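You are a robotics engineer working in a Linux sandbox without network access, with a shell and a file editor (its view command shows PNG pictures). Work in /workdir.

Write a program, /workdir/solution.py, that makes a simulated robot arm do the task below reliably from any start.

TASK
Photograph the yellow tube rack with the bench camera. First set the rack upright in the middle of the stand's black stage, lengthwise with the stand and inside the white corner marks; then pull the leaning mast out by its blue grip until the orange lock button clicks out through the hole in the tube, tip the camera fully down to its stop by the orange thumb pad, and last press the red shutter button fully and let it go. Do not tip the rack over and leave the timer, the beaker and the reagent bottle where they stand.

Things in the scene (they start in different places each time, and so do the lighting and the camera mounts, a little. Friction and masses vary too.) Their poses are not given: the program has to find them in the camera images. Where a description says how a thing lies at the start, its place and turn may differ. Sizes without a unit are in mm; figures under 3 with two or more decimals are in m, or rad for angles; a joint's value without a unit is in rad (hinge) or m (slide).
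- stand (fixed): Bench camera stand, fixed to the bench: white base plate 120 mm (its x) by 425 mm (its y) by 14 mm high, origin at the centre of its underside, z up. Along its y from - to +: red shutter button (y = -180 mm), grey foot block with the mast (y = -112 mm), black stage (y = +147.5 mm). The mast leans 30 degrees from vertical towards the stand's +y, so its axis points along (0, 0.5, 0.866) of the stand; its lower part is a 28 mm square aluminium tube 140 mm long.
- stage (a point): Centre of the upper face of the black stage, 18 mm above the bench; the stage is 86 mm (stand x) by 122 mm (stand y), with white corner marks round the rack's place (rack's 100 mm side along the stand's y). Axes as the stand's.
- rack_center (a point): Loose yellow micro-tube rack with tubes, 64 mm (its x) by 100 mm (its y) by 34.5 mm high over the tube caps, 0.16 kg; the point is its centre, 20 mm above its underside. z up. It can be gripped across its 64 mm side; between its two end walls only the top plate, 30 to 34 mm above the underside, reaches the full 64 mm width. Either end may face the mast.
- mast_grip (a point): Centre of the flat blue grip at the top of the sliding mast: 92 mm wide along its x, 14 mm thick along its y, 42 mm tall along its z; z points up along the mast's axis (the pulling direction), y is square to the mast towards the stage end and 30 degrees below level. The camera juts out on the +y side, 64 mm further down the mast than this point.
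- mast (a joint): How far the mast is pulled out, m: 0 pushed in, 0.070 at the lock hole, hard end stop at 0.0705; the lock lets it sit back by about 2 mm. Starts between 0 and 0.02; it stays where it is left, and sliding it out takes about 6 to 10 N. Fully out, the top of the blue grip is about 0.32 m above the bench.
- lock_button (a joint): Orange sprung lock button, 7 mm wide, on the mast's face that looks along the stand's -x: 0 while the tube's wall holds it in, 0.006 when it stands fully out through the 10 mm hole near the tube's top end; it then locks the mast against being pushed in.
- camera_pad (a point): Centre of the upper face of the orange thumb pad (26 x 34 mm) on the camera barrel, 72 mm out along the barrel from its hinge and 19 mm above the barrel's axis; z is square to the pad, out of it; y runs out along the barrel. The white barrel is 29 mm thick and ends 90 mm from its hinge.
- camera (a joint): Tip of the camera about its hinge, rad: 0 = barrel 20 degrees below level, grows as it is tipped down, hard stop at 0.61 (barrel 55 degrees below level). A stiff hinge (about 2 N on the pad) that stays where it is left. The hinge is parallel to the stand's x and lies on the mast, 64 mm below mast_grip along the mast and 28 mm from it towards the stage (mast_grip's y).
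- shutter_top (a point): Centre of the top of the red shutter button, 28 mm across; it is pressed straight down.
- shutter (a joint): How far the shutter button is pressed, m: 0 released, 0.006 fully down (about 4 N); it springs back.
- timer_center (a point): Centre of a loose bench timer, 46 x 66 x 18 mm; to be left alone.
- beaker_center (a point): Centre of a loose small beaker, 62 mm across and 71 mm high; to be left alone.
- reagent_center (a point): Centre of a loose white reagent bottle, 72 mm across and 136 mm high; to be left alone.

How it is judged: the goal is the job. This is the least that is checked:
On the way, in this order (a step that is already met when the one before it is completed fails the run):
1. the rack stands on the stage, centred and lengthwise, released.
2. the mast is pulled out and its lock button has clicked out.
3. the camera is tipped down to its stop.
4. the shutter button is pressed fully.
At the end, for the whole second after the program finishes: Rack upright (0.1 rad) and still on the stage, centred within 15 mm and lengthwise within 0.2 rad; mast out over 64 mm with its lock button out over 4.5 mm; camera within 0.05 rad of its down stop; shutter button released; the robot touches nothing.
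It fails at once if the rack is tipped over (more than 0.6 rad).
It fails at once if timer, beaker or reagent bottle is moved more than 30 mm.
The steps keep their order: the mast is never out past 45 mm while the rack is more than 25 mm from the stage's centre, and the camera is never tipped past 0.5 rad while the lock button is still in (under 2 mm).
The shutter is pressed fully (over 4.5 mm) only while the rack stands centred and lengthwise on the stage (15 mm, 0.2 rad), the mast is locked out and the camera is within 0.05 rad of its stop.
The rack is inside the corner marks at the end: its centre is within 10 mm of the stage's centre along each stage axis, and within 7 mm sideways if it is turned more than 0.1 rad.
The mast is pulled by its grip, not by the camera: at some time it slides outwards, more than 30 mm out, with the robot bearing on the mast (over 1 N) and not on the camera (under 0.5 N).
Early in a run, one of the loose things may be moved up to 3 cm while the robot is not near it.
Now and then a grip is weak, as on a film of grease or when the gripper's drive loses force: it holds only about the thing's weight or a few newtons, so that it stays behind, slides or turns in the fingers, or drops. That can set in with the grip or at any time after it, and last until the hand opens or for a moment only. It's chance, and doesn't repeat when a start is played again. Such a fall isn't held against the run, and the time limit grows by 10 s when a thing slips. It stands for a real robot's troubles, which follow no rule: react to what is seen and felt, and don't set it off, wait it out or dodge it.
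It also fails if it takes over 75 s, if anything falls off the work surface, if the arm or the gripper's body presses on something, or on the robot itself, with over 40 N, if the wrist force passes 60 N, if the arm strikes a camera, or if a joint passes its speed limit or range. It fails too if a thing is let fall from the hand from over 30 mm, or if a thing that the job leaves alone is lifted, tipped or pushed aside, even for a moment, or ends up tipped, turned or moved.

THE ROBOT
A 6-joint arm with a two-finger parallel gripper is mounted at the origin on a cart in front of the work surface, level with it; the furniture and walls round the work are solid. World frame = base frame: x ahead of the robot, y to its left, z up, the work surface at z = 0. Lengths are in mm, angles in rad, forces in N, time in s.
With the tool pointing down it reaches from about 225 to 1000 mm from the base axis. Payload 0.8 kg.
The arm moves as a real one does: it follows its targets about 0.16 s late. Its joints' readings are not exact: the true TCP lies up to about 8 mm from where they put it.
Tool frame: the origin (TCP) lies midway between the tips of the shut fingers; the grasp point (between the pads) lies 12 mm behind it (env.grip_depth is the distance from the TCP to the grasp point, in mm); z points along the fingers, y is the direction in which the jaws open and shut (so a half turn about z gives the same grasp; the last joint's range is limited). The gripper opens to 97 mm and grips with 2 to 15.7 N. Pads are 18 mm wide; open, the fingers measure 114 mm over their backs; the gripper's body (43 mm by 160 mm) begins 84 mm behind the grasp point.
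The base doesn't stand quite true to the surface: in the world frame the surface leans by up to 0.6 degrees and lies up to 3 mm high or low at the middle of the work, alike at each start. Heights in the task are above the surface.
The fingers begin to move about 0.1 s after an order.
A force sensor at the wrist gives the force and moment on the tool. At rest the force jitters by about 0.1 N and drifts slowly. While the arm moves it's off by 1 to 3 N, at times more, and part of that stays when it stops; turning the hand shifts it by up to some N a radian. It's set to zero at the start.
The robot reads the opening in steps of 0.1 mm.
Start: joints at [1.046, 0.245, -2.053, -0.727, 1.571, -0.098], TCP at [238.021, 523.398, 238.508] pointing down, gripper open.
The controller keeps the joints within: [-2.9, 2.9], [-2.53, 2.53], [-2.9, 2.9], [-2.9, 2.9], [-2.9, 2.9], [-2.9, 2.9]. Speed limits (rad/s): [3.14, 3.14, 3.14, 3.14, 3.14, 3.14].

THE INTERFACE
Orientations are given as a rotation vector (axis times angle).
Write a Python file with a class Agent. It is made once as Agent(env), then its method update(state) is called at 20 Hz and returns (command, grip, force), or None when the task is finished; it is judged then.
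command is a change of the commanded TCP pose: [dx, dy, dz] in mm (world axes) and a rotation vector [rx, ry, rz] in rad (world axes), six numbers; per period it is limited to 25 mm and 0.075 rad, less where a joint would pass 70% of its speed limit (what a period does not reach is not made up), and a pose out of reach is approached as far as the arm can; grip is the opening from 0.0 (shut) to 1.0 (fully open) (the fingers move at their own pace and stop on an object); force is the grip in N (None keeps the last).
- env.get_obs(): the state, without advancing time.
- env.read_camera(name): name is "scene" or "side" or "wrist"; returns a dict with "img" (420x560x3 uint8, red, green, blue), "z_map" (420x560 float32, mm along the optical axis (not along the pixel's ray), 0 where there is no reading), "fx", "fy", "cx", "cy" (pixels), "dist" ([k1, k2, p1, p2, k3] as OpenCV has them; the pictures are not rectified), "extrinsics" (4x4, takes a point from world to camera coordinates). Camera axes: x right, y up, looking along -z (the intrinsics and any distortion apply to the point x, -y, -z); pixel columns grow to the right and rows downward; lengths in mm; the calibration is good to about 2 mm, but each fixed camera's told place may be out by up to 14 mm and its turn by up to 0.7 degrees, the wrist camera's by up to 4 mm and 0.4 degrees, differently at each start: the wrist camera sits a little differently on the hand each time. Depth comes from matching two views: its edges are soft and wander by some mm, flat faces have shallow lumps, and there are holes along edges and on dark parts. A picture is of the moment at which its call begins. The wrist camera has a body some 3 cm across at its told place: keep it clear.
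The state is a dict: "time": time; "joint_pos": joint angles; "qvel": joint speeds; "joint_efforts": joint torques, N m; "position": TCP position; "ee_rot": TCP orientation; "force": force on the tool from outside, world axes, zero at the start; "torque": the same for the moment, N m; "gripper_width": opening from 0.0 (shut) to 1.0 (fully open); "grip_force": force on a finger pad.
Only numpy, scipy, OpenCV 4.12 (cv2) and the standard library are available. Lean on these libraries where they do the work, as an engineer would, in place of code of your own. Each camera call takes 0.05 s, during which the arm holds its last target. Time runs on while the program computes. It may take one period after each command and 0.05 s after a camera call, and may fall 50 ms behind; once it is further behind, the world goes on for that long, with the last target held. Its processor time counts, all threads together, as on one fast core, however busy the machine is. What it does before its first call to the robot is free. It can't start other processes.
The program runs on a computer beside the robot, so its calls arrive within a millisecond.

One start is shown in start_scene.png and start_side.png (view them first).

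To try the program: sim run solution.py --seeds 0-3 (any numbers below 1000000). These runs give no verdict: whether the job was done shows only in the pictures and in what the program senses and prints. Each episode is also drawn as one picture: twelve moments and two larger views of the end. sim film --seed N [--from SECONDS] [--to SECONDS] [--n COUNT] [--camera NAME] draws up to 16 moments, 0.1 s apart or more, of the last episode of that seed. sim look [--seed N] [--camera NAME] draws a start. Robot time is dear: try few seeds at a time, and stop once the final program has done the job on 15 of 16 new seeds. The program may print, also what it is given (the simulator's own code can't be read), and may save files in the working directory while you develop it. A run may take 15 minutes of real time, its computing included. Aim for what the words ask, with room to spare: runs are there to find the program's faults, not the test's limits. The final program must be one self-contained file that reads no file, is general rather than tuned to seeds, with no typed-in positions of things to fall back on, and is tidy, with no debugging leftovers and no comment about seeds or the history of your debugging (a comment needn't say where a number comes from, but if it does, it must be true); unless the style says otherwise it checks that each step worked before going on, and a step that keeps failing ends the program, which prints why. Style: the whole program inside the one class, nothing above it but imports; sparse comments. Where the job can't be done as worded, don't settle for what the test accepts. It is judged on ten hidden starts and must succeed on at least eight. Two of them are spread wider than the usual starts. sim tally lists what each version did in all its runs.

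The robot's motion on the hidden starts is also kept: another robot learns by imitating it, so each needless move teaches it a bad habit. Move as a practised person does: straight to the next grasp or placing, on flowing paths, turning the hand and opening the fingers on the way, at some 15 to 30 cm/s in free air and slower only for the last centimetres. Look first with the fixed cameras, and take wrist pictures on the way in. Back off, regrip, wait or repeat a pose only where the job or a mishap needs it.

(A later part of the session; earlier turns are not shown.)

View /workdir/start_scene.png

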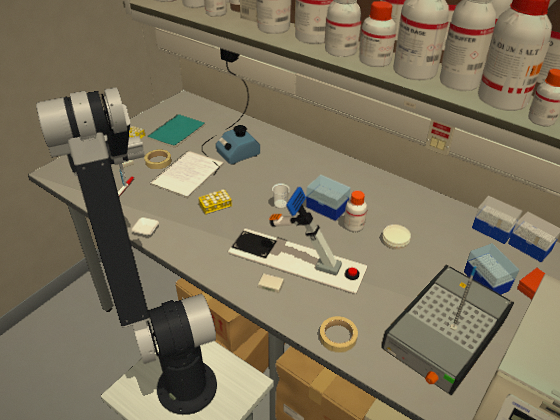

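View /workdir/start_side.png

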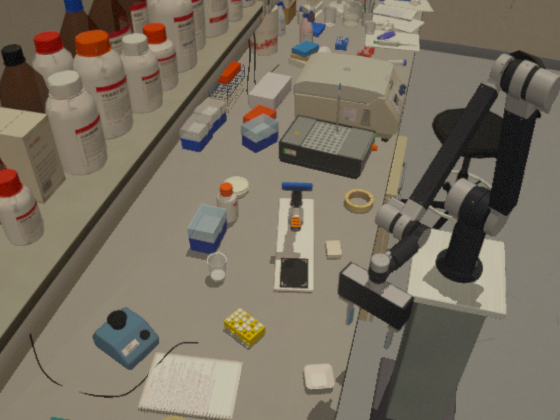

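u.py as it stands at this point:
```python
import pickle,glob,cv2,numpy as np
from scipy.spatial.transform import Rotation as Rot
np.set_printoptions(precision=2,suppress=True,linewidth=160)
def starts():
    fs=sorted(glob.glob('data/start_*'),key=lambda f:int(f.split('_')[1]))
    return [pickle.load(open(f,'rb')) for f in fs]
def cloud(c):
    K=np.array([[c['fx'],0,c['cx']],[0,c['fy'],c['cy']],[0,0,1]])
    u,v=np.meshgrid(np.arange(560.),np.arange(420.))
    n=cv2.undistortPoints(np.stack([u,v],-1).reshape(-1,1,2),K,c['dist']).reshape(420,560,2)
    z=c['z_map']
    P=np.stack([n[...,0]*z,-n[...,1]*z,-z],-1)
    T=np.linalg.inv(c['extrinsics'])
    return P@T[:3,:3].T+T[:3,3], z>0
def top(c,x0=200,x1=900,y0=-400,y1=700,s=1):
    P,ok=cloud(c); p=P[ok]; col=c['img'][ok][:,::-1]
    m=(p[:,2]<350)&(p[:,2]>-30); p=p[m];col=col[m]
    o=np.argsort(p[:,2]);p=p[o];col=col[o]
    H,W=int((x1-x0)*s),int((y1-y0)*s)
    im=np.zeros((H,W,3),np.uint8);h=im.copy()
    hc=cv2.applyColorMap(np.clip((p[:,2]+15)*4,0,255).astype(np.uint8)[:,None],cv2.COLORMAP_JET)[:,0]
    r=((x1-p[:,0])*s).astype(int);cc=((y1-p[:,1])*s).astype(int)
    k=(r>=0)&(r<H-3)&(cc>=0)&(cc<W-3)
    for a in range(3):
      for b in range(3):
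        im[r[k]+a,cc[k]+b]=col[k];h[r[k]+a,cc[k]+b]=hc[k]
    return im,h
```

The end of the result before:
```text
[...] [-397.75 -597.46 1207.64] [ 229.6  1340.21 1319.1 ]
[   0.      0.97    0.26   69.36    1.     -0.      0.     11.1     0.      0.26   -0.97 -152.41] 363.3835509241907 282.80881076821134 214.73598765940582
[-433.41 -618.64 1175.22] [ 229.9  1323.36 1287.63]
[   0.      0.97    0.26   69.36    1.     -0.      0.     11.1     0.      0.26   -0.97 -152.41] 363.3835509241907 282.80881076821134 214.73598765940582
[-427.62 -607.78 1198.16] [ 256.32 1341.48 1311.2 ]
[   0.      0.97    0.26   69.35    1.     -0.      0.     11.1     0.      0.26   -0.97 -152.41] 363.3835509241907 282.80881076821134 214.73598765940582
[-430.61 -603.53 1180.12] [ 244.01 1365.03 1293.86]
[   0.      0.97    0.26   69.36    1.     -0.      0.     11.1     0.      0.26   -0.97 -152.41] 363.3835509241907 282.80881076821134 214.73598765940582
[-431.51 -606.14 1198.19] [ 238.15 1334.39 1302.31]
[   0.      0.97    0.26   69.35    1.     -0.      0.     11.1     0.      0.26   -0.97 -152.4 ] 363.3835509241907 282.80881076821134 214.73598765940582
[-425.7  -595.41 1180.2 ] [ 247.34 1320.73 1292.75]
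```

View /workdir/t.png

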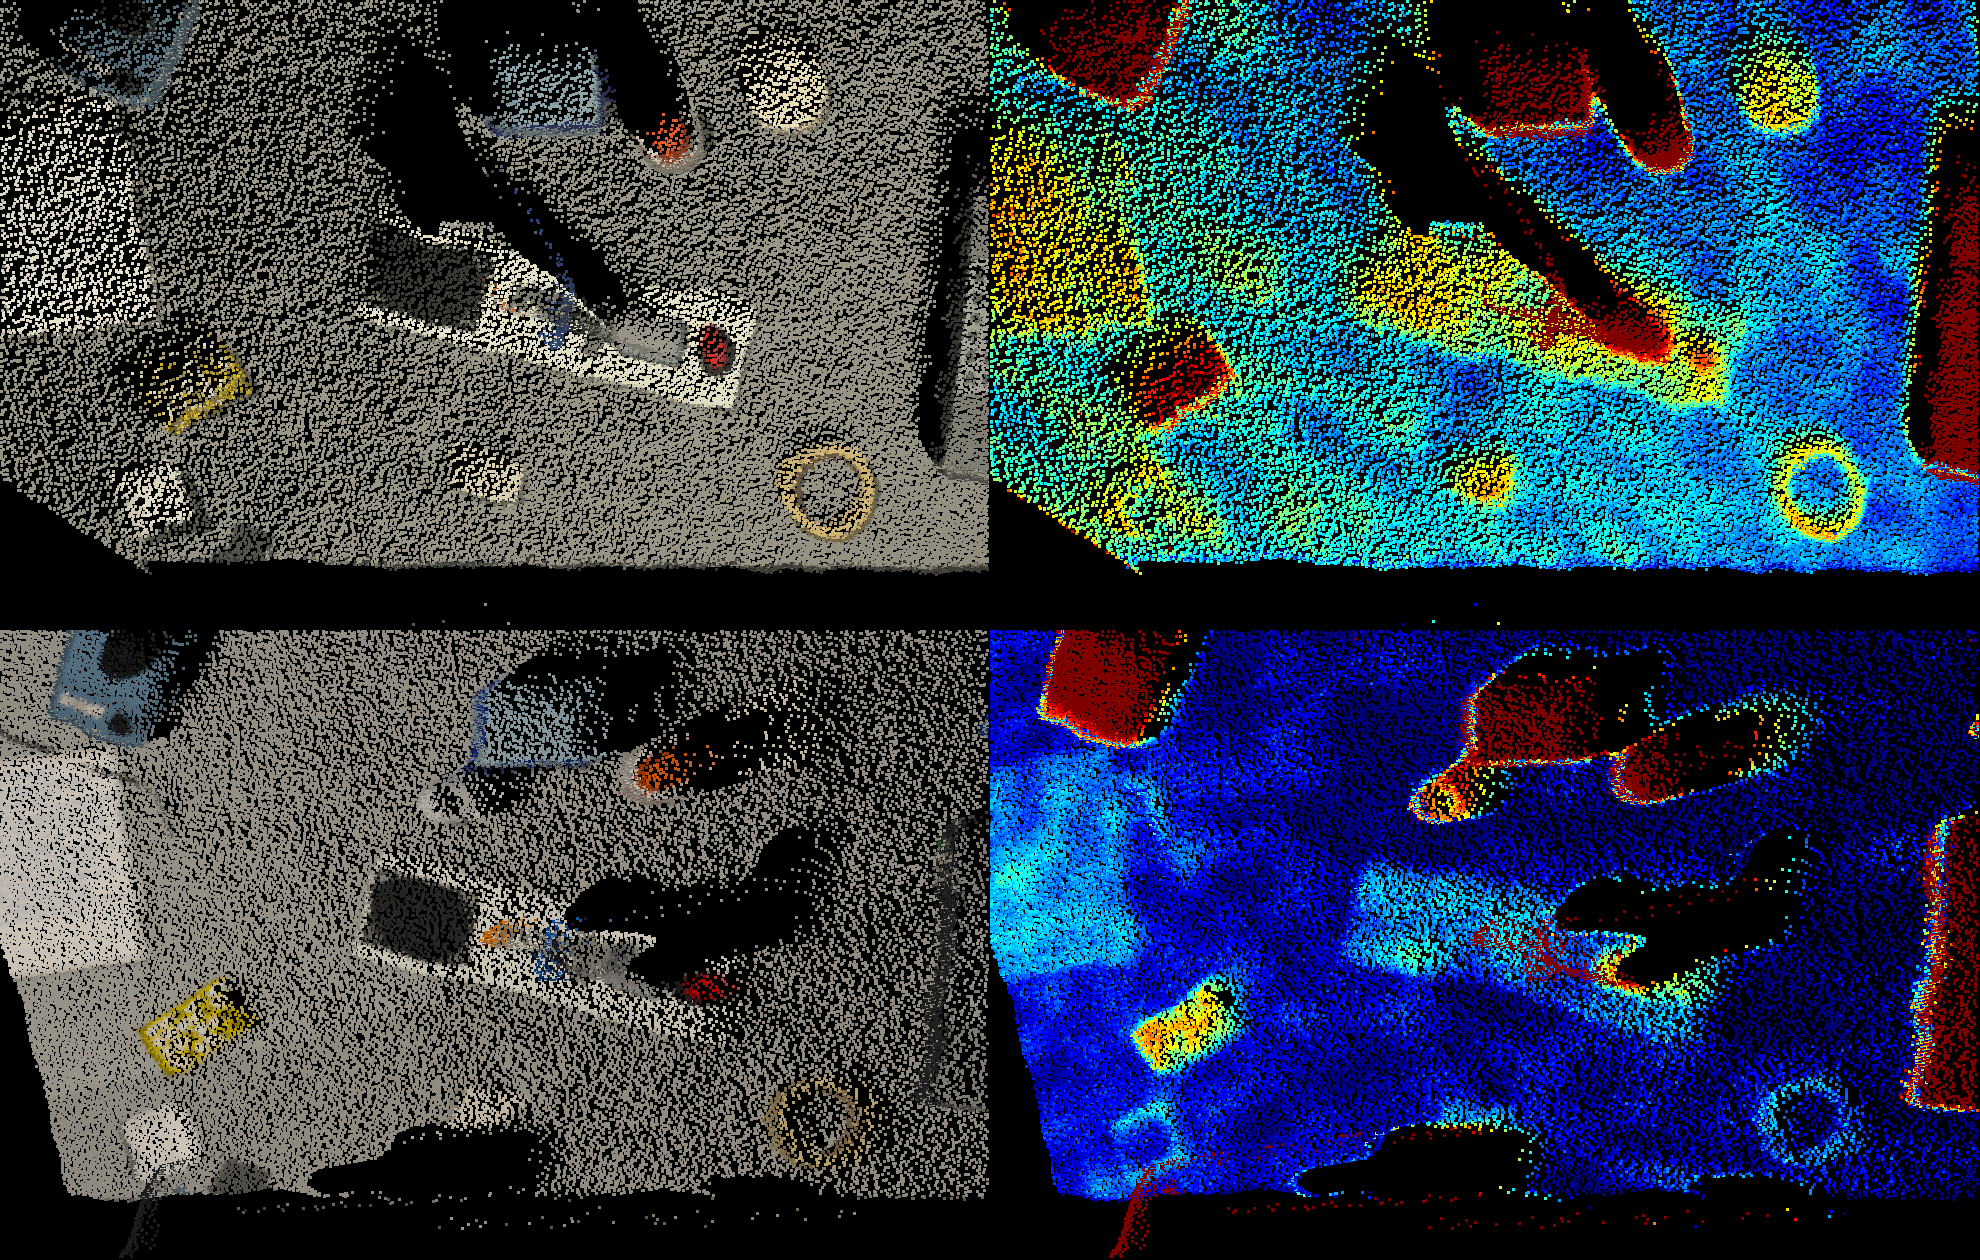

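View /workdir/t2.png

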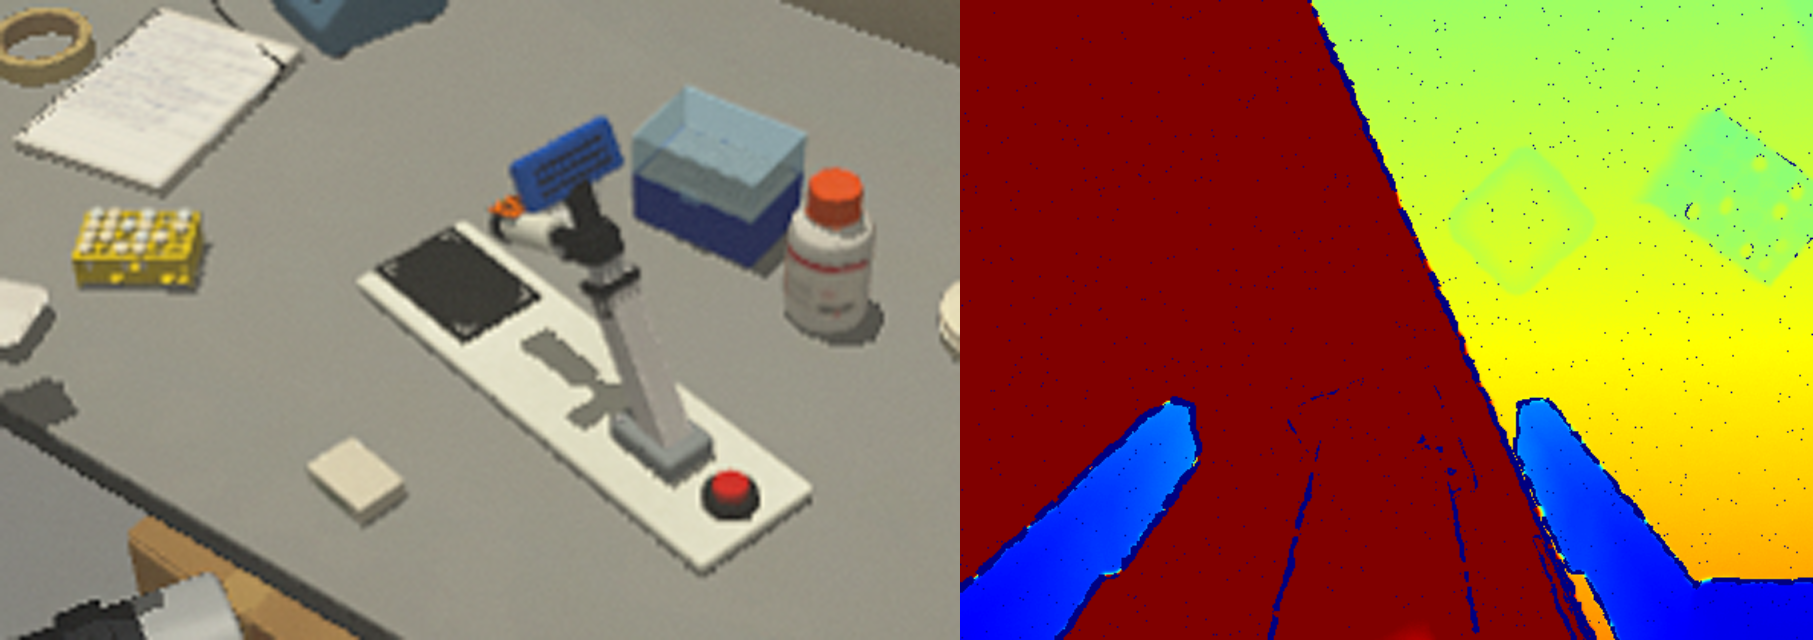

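```bash
cd /workdir; cat > t2.py <<'E'
from u import *
D=starts()
out=[]
for i,d in enumerate(D):
    st=d['st'];R=Rot.from_rotvec(st['ee_rot']).as_matrix()
    P,ok=cloud(d['wrist']); Q=(P-st['position'])@R
    z=d['wrist']['z_map']
    good=cv2.erode((ok&(z<200)).astype(np.uint8),np.ones((3,3)))>0
    q=Q[good]; col=d['wrist']['img'][good][:,::-1]
    r=[]
    for s in(-1,1):
        f=q[(q[:,1]*s>35)&(q[:,1]*s<70)&(q[:,2]>-35)&(q[:,2]<-8)&(abs(q[:,0])<20)]
        inner=f[abs(f[:,0])<4]
        r+=[np.median(inner[:,1]),np.percentile(f[:,0],90),np.percentile(q[(q[:,1]*s>35)&(q[:,1]*s<70)&(abs(q[:,0])<20),2],99.7)]
    # table plane
    p=P[ok&(abs(P[...,2])<12)]
    for t in(6,3,2):
        A=np.c_[p[:,:2]-[400,450],np.ones(len(p))];c=np.linalg.lstsq(A,p[:,2],rcond=None)[0];e=p[:,2]-A@c;p=p[abs(e)<t]
    print(i,np.array(r),'mid y %.2f'%((r[0]+r[3])/2),'plane',c*[57,57,1],e.std().round(2))
    if i<2:
        im=np.full((500,1400,3),255,np.uint8)
        for k,(a,b) in enumerate(((1,2),(0,2))):
            u=(q[:,a]*4+350+700*k).astype(int);v=(q[:,b]*4+450).astype(int);m=(u>=0)&(u<1400)&(v>=0)&(v<500);im[v[m],u[m]]=col[m]
        out.append(im)
cv2.imwrite('t.png',np.vstack(out))
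E
python3 t2.py
```

View /workdir/t.png

```text
0 [-47.22   7.18  -5.78  48.68   7.34  -4.96] mid y 0.73 plane [0.03 0.87 8.44] 0.8
1 [-48.38   9.45  -5.47  47.67   9.74  -4.98] mid y -0.36 plane [0.12 0.77 8.9 ] 0.79
2 [-51.16   7.36  -3.67  44.91   8.06  -4.71] mid y -3.13 plane [0.21 0.78 8.39] 0.82
3 [-47.85   6.77  -3.59  47.92   6.62  -4.26] mid y 0.04 plane [0.47 0.74 8.6 ] 0.82
4 [-48.51   9.53   1.52  47.65  10.2    1.83] mid y -0.43 plane [0.2  0.78 3.55] 0.87
5 [-47.61  12.27  -2.05  48.48  12.23  -1.46] mid y 0.44 plane [0.35 0.85 6.43] 0.87
6 [-47.32   8.78  -7.2   48.82   9.05  -6.34] mid y 0.75 plane [0.17 0.71 9.51] 0.76
7 [-49.4    8.9   -4.49  46.33   9.52  -5.9 ] mid y -1.54 plane [0.27 0.55 9.58] 0.76
8 [-50.01   8.53  -4.59  46.12   8.58  -5.89] mid y -1.95 plane [ 0.39  0.59 10.  ] 0.74
9 [-50.74   6.99  -2.06  44.89   7.46  -2.61] mid y -2.93 plane [0.14 0.93 6.14] 0.87
10 [-47.33   6.25  -2.38  48.35   6.48  -2.89] mid y 0.51 plane [0.58 0.65 8.15] 0.85
11 [-46.62   9.5   -5.6   49.19   9.4   -4.37] mid y 1.28 plane [0.43 0.89 9.73] 0.78
```

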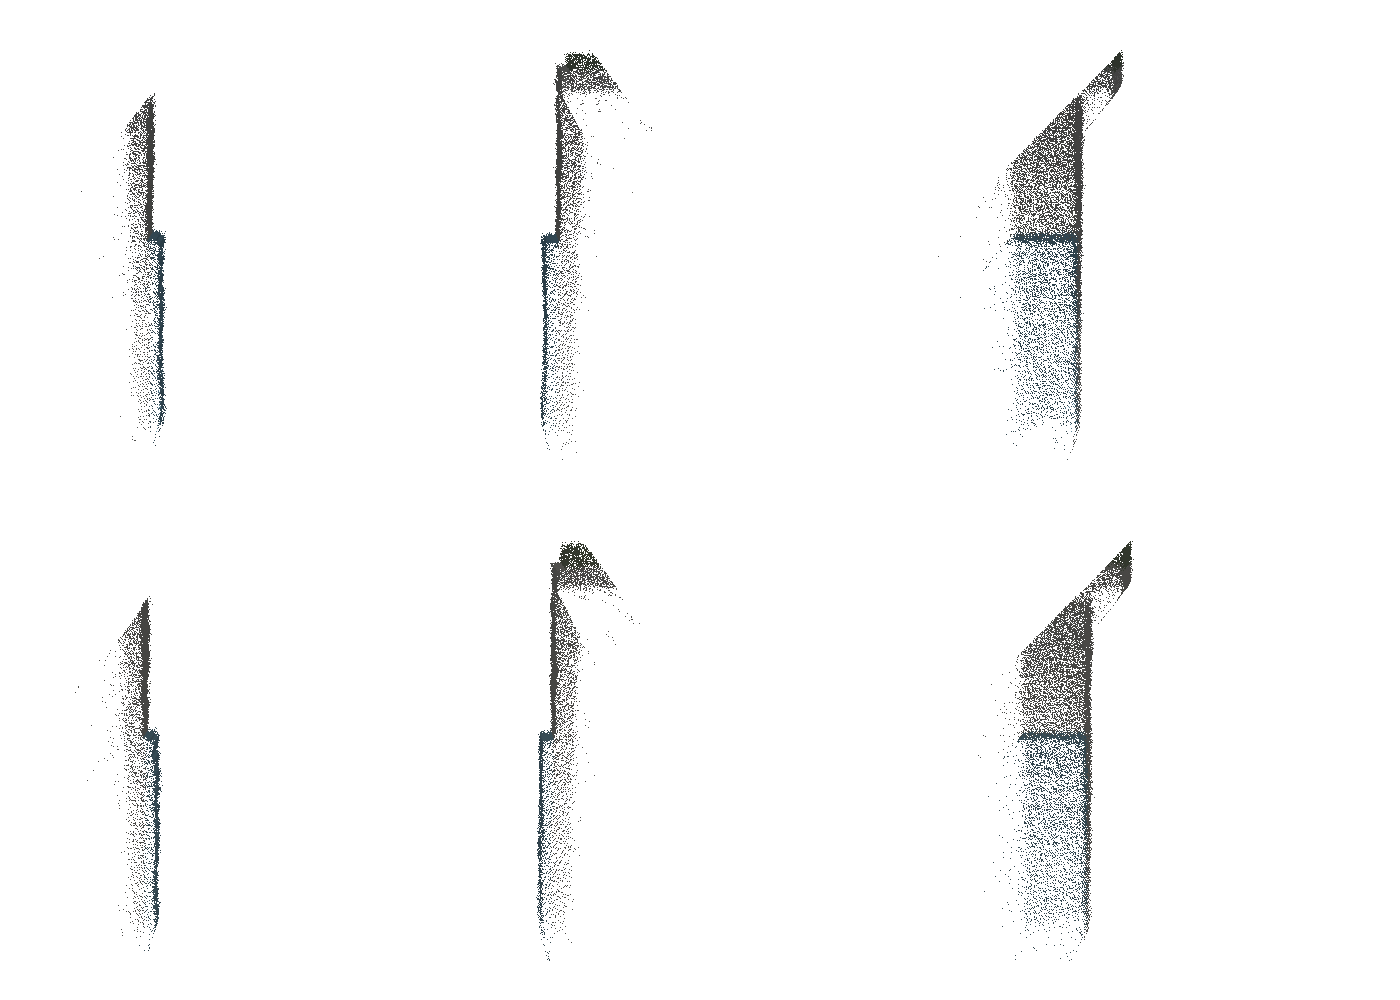

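```bash
cd /workdir; cat > t3.py <<'E'
from u import *
D=starts()
def level(P,ok):
    p=P[::4,::4][ok[::4,::4]];p=p[(abs(p[:,2])<45)&(np.hypot(p[:,0],p[:,1])<1000)&(p[:,0]>200)]
    c=np.array([0,0,np.median(p[:,2])]);A=np.c_[p[:,:2],np.ones(len(p))]
    for t in(20,12,8,6,6):
        k=abs(p[:,2]-A@c)<t;c=np.linalg.lstsq(A[k],p[k,2],rcond=None)[0]
    return c
for i,d in enumerate(D):
    st=d['st'];R=Rot.from_rotvec(st['ee_rot']).as_matrix()
    P,ok=cloud(d['wrist']); Q=(P-st['position'])@R
    z=d['wrist']['z_map'];hsv=cv2.cvtColor(d['wrist']['img'],cv2.COLOR_RGB2HSV)
    m=ok&(z<200)&(abs(Q[...,0])<20)&(Q[...,2]>-70)&(Q[...,2]<-40)&(hsv[...,1]>70)&(abs(hsv[...,0].astype(int)-100)<15)
    print('== ',i,[np.percentile(Q[m&(Q[...,1]*s>0)][:,2],[3,10]) for s in(-1,1)],np.median(hsv[m],0))
    for cam in('scene','side'):
        P,ok=cloud(d[cam]);c=level(P,ok);h=P[...,2]-P[...,:2]@c[:2]-c[2]
        hsv=cv2.cvtColor(d[cam]['img'],cv2.COLOR_RGB2HSV);H,S,V=[hsv[...,k].astype(int) for k in range(3)]
        reg=ok&(np.hypot(P[...,0],P[...,1])<1100)&(P[...,0]>200)
        tv=np.median(V[reg&(abs(h)<4)])
        for name,m in(('yel',(H>20)&(H<34)&(S>150)&(h>0)&(h<60)),('red',((H<6)|(H>172))&(S>140)&(V>70)&(h>10)&(h<70)),('blk',(V<.55*tv)&(h>2)&(h<35))):
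            m=(m&reg).astype(np.uint8)
            n,l,s,_=cv2.connectedComponentsWithStats(cv2.morphologyEx(m,cv2.MORPH_CLOSE,np.ones((5,5) if name=='yel' else (3,3))))
            for k in range(1,n):
                if s[k,4]<(15 if name=='red' else 300 if name=='blk' else 60):continue
                mm=(l==k)&(m>0);p=P[mm];r=cv2.minAreaRect(p[:,:2].astype(np.float32))
                print(cam,name,s[k,4],np.array(r[0]),np.array(r[1]),round(r[2]),'h',np.median(h[mm]).round(1),np.median(hsv[mm],0),tv)
E
python3 t3.py | cut -c1-150
```

```text
==  0 [array([-54.11, -53.56]), array([-53.56, -53.14])] [100. 101.  74.]
scene yel 426 [473.22 483.79] [ 79.43 105.51] 32 h 19.6 [ 25. 177. 161.] 151.0
scene red 58 [511.33 -92.93] [48.46 24.33] 31 h 28.4 [  2.  200.  205.5] 151.0
scene blk 567 [588.02 225.37] [137.72  86.19] 80 h 17.9 [26. 30. 60.] 151.0
side yel 830 [459.83 484.49] [ 67.54 118.93] 35 h 24.1 [ 26. 255. 167.] 145.0
side red 51 [502.59 -85.38] [53.89 27.69] 77 h 27.2 [  1. 255. 172.] 145.0
side blk 438 [ 534.33 -346.11] [ 33.27 322.96] 82 h 22.7 [45. 24. 33.] 145.0
side blk 734 [579.57 233.03] [124.51  87.5 ] 79 h 14.4 [20. 28. 40.] 145.0
==  1 [array([-54.34, -53.84]), array([-54.14, -53.69])] [99. 91. 78.]
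scene yel 456 [532.88 468.65] [105.29 102.88] 50 h 21.5 [ 25. 242. 154.] 142.0
scene red 56 [ 627.18 -154.01] [25.82 25.12] 31 h 33.7 [  1. 247. 190.] 142.0
scene blk 599 [614.   179.11] [133.31  88.63] 90 h 17.1 [35. 29. 35.] 142.0
side yel 717 [527.   437.57] [ 72.43 120.71] 54 h 22.2 [ 25. 255. 160.] 146.0
side red 24 [ 612.61 -143.56] [12.92 67.57] 7 h 46.2 [  1.  252.  172.5] 146.0
side blk 390 [ 543.28 -367.14] [ 37.52 324.15] 83 h 23.8 [30. 34. 27.] 146.0
side blk 689 [611.27 163.51] [ 83.77 124.73] 1 h 17.6 [23. 28. 39.] 146.0
==  2 [array([-53.3 , -52.75]), array([-53.25, -52.87])] [98. 80. 83.]
scene yel 550 [510.77 352.11] [ 88.87 101.33] 43 h 21.7 [ 24.  250.5 176. ] 151.0
scene red 69 [ 611.48 -220.11] [28.76 41.91] 83 h 29.2 [  2. 253. 210.] 151.0
scene blk 720 [535.05 100.67] [ 96.09 125.8 ] 13 h 18.6 [21. 50. 36.] 151.0
side yel 621 [497.86 327.99] [ 66.4  122.13] 50 h 21.2 [ 25. 255. 173.] 157.0
side blk 655 [520.76  89.06] [ 78.87 126.72] 12 h 18.2 [19. 43. 42.] 157.0
==  3 [array([-51.99, -51.54]), array([-52.43, -51.9 ])] [100.  92.  83.]
scene yel 516 [427.14 362.37] [125.48  74.03] 17 h 22.6 [ 25. 255. 138.] 154.0
scene red 16 [459.05 761.42] [44.49 11.1 ] 41 h 15.9 [  1. 216. 133.] 154.0
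scene red 61 [552.05 -85.88] [36.19 25.01] 31 h 26.2 [  1. 243. 185.] 154.0
scene blk 396 [763.9   78.88] [114.72 122.01] 32 h 15.7 [114. 203.  74.] 154.0
scene blk 448 [612.07 230.58] [130.16  91.93] 78 h 18.4 [15. 31. 32.] 154.0
side yel 734 [453.84 344.38] [103.38  88.35] 13 h 16.5 [ 26. 255. 183.] 156.0
side red 34 [581.18 -94.33] [27.81 48.21] 12 h 24.5 [  0. 255. 153.] 156.0
side blk 417 [ 564.1  -350.06] [ 41.9  321.64] 86 h 23.9 [35.5 20.  37. ] 156.0
side blk 744 [645.94 228.17] [128.32  80.6 ] 78 h 16.1 [18. 28. 36.] 156.0
==  4 [array([-49.37, -48.9 ]), array([-49.23, -48.75])] [100.  92.  82.]
scene yel 442 [518.04 399.31] [121.34  71.04] 65 h 24.4 [ 25.5 189.  146. ] 161.0
scene red 59 [ 554.89 -161.3 ] [27.72 24.23] 32 h 32.7 [  2. 214. 212.] 161.0
scene blk 603 [628.31 165.55] [130.81  95.2 ] 77 h 11.1 [20. 38. 53.] 161.0
side yel 590 [531.68 387.97] [106.1   73.43] 72 h 22.3 [ 27. 206. 154.] 149.0
side red 40 [ 571.29 -174.19] [23.63 52.73] 3 h 29.5 [  2.  201.5 169.5] 149.0
side blk 429 [ 540.87 -366.38] [ 29.58 316.33] 84 h 20.6 [20. 30. 43.] 149.0
side blk 668 [637.95 155.13] [115.83  91.97] 83 h 16.7 [17. 36. 53.] 149.0
==  5 [array([-51.  , -50.48]), array([-51.01, -50.57])] [98. 85. 76.]
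scene yel 461 [510.14 279.52] [131.37  64.82] 47 h 24.4 [ 27.  255.  160.5] 178.0
scene red 67 [ 570.49 -201.99] [44.12 26.78] 25 h 27.7 [  2. 252. 223.] 178.0
scene blk 621 [594.61 125.04] [131.9  91.5] 86 h 18.0 [15. 44. 36.] 178.0
side yel 675 [512.77 275.  ] [111.6   75.11] 43 h 22.7 [ 27. 255. 159.] 172.0
side red 33 [ 560.33 -197.77] [17.78 90.31] 11 h 30.4 [  0. 255. 193.] 172.0
side blk 423 [ 543.77 -367.61] [331.74  76.76] 0 h 22.9 [35. 49. 26.] 172.0
side blk 698 [598.77 122.19] [124.06  82.91] 85 h 15.6 [11. 49. 40.] 172.0
==  6 [array([-55.43, -54.76]), array([-54.99, -54.58])] [100. 102.  65.]
scene yel 388 [578.11 410.15] [ 87.6  122.05] 3 h 17.5 [ 25.  208.  160.5] 162.0
scene red 57 [ 660.39 -140.21] [44.39 23.97] 27 h 27.9 [  2. 208. 222.] 162.0
scene blk 571 [671.91 191.2 ] [125.65  92.26] 89 h 14.6 [20. 24. 56.] 162.0
side yel 657 [571.89 394.52] [ 69.17 123.93] 2 h 21.9 [ 26. 255. 158.] 149.0
side red 45 [ 649.08 -140.82] [24.51 44.23] 5 h 31.6 [  1. 255. 174.] 149.0
side blk 396 [ 540.   -344.44] [ 28.79 318.95] 84 h 23.7 [90.  28.5 27. ] 149.0
side blk 709 [673.32 180.06] [129.81  84.45] 88 h 13.2 [30. 21. 37.] 149.0
==  7 [array([-53.47, -52.95]), array([-53.78, -53.28])] [100.  97.  55.]
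scene yel 421 [490.45 434.85] [117.87  78.3 ] 20 h 20.0 [ 25.  181.  144.5] 166.0
scene red 55 [586.13 -65.7 ] [38.05 28.28] 29 h 30.5 [  2. 218. 230.] 166.0
scene blk 544 [628.83 260.08] [134.78  94.91] 83 h 16.4 [25. 36. 52.] 166.0
side yel 781 [498.31 422.71] [98.77 78.46] 20 h 25.6 [ 27.  255.  181.5] 168.0
side red 46 [597.89 -68.05] [23.65 48.46] 16 h 29.2 [  2.  199.5 196. ] 168.0
side blk 405 [ 550.36 -349.77] [ 26.5  319.97] 84 h 23.9 [23. 26. 60.] 168.0
side blk 808 [639.26 260.04] [122.62  85.64] 84 h 14.8 [23. 28. 41.] 168.0
==  8 [array([-53.22, -52.76]), array([-53.7 , -53.38])] [98. 77. 64.]
scene yel 410 [558.42 410.1 ] [118.17  68.95] 67 h 20.7 [ 24. 194. 151.] 174.0
scene red 56 [ 620.87 -193.77] [37.13 25.63] 1 h 35.3 [  3.  213.5 222. ] 174.0
scene blk 644 [579.95 133.75] [ 92.04 123.55] 10 h 14.3 [21. 56. 60.] 174.0
side yel 627 [527.45 404.87] [113.64  69.69] 69 h 24.9 [ 27. 202. 170.] 169.0
side blk 494 [ 530.51 -373.35] [ 39.94 322.97] 85 h 21.6 [21. 44. 57.] 169.0
side blk 664 [550.23 126.31] [ 80.36 121.84] 7 h 14.2 [21. 54. 72.] 169.0
==  9 [array([-50.91, -50.42]), array([-50.62, -50.27])] [97. 84. 80.]
scene yel 458 [475.78 412.49] [123.62  66.85] 56 h 24.4 [ 24. 192. 170.] 152.0
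scene red 19 [480.78 752.8 ] [77.37  9.26] 42 h 15.5 [  2. 187. 162.] 152.0
scene red 82 [ 502.87 -276.68] [26.77 46.17] 88 h 31.5 [  2. 217. 196.] 152.0
scene blk 703 [560.33  49.66] [132.91  91.57] 81 h 16.5 [21. 45. 62.] 152.0
side yel 449 [461.47 421.32] [106.31  67.96] 61 h 24.9 [ 24. 187. 177.] 154.0
side red 35 [ 490.38 -259.93] [73.52 19.18] 83 h 32.1 [  3.  184.5 173.5] 154.0
==  10 [array([-50.92, -50.47]), array([-51.49, -51.12])] [101.  91. 110.]
scene yel 454 [520.66 319.77] [123.19  83.98] 7 h 17.1 [ 25. 255. 117.] 130.0
scene red 59 [ 574.8  -135.09] [26.9  31.85] 63 h 29.0 [  2. 234. 172.] 130.0
scene blk 532 [652.2  188.76] [131.81  89.01] 77 h 15.4 [20. 28. 28.] 130.0
side yel 553 [552.02 309.24] [100.31  82.92] 1 h 20.6 [ 25. 200. 174.] 147.0
side red 42 [ 612.89 -128.57] [23.88 33.42] 36 h 29.1 [  2.  180.5 163. ] 147.0
side blk 410 [ 571.73 -357.89] [ 39.18 325.39] 84 h 22.9 [15. 28. 59.] 147.0
side blk 641 [686.43 188.86] [127.01  80.78] 79 h 16.7 [13. 34. 69.] 147.0
==  11 [array([-53.75, -53.23]), array([-53.81, -53.38])] [100.  88.  66.]
scene yel 535 [441.58 409.36] [ 84.34 110.43] 70 h 16.7 [ 25. 255. 174.] 172.0
scene red 20 [464.69 760.09] [61.87 11.81] 29 h 13.6 [  0. 234. 197.] 172.0
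scene red 58 [ 610.42 -109.11] [47.08 25.77] 12 h 30.0 [  2.  240.5 211. ] 172.0
scene blk 625 [566.11 213.94] [ 92.62 124.9 ] 7 h 15.5 [20. 28. 40.] 172.0
side yel 590 [449.82 399.97] [ 76.79 114.52] 67 h 20.7 [ 26. 208. 177.] 166.0
side blk 501 [ 553.05 -346.16] [ 37.12 327.12] 83 h 21.5 [19. 27. 52.] 166.0
side blk 734 [577.76 223.17] [ 80.1  122.89] 9 h 18.2 [17. 33. 68.] 166.0
```

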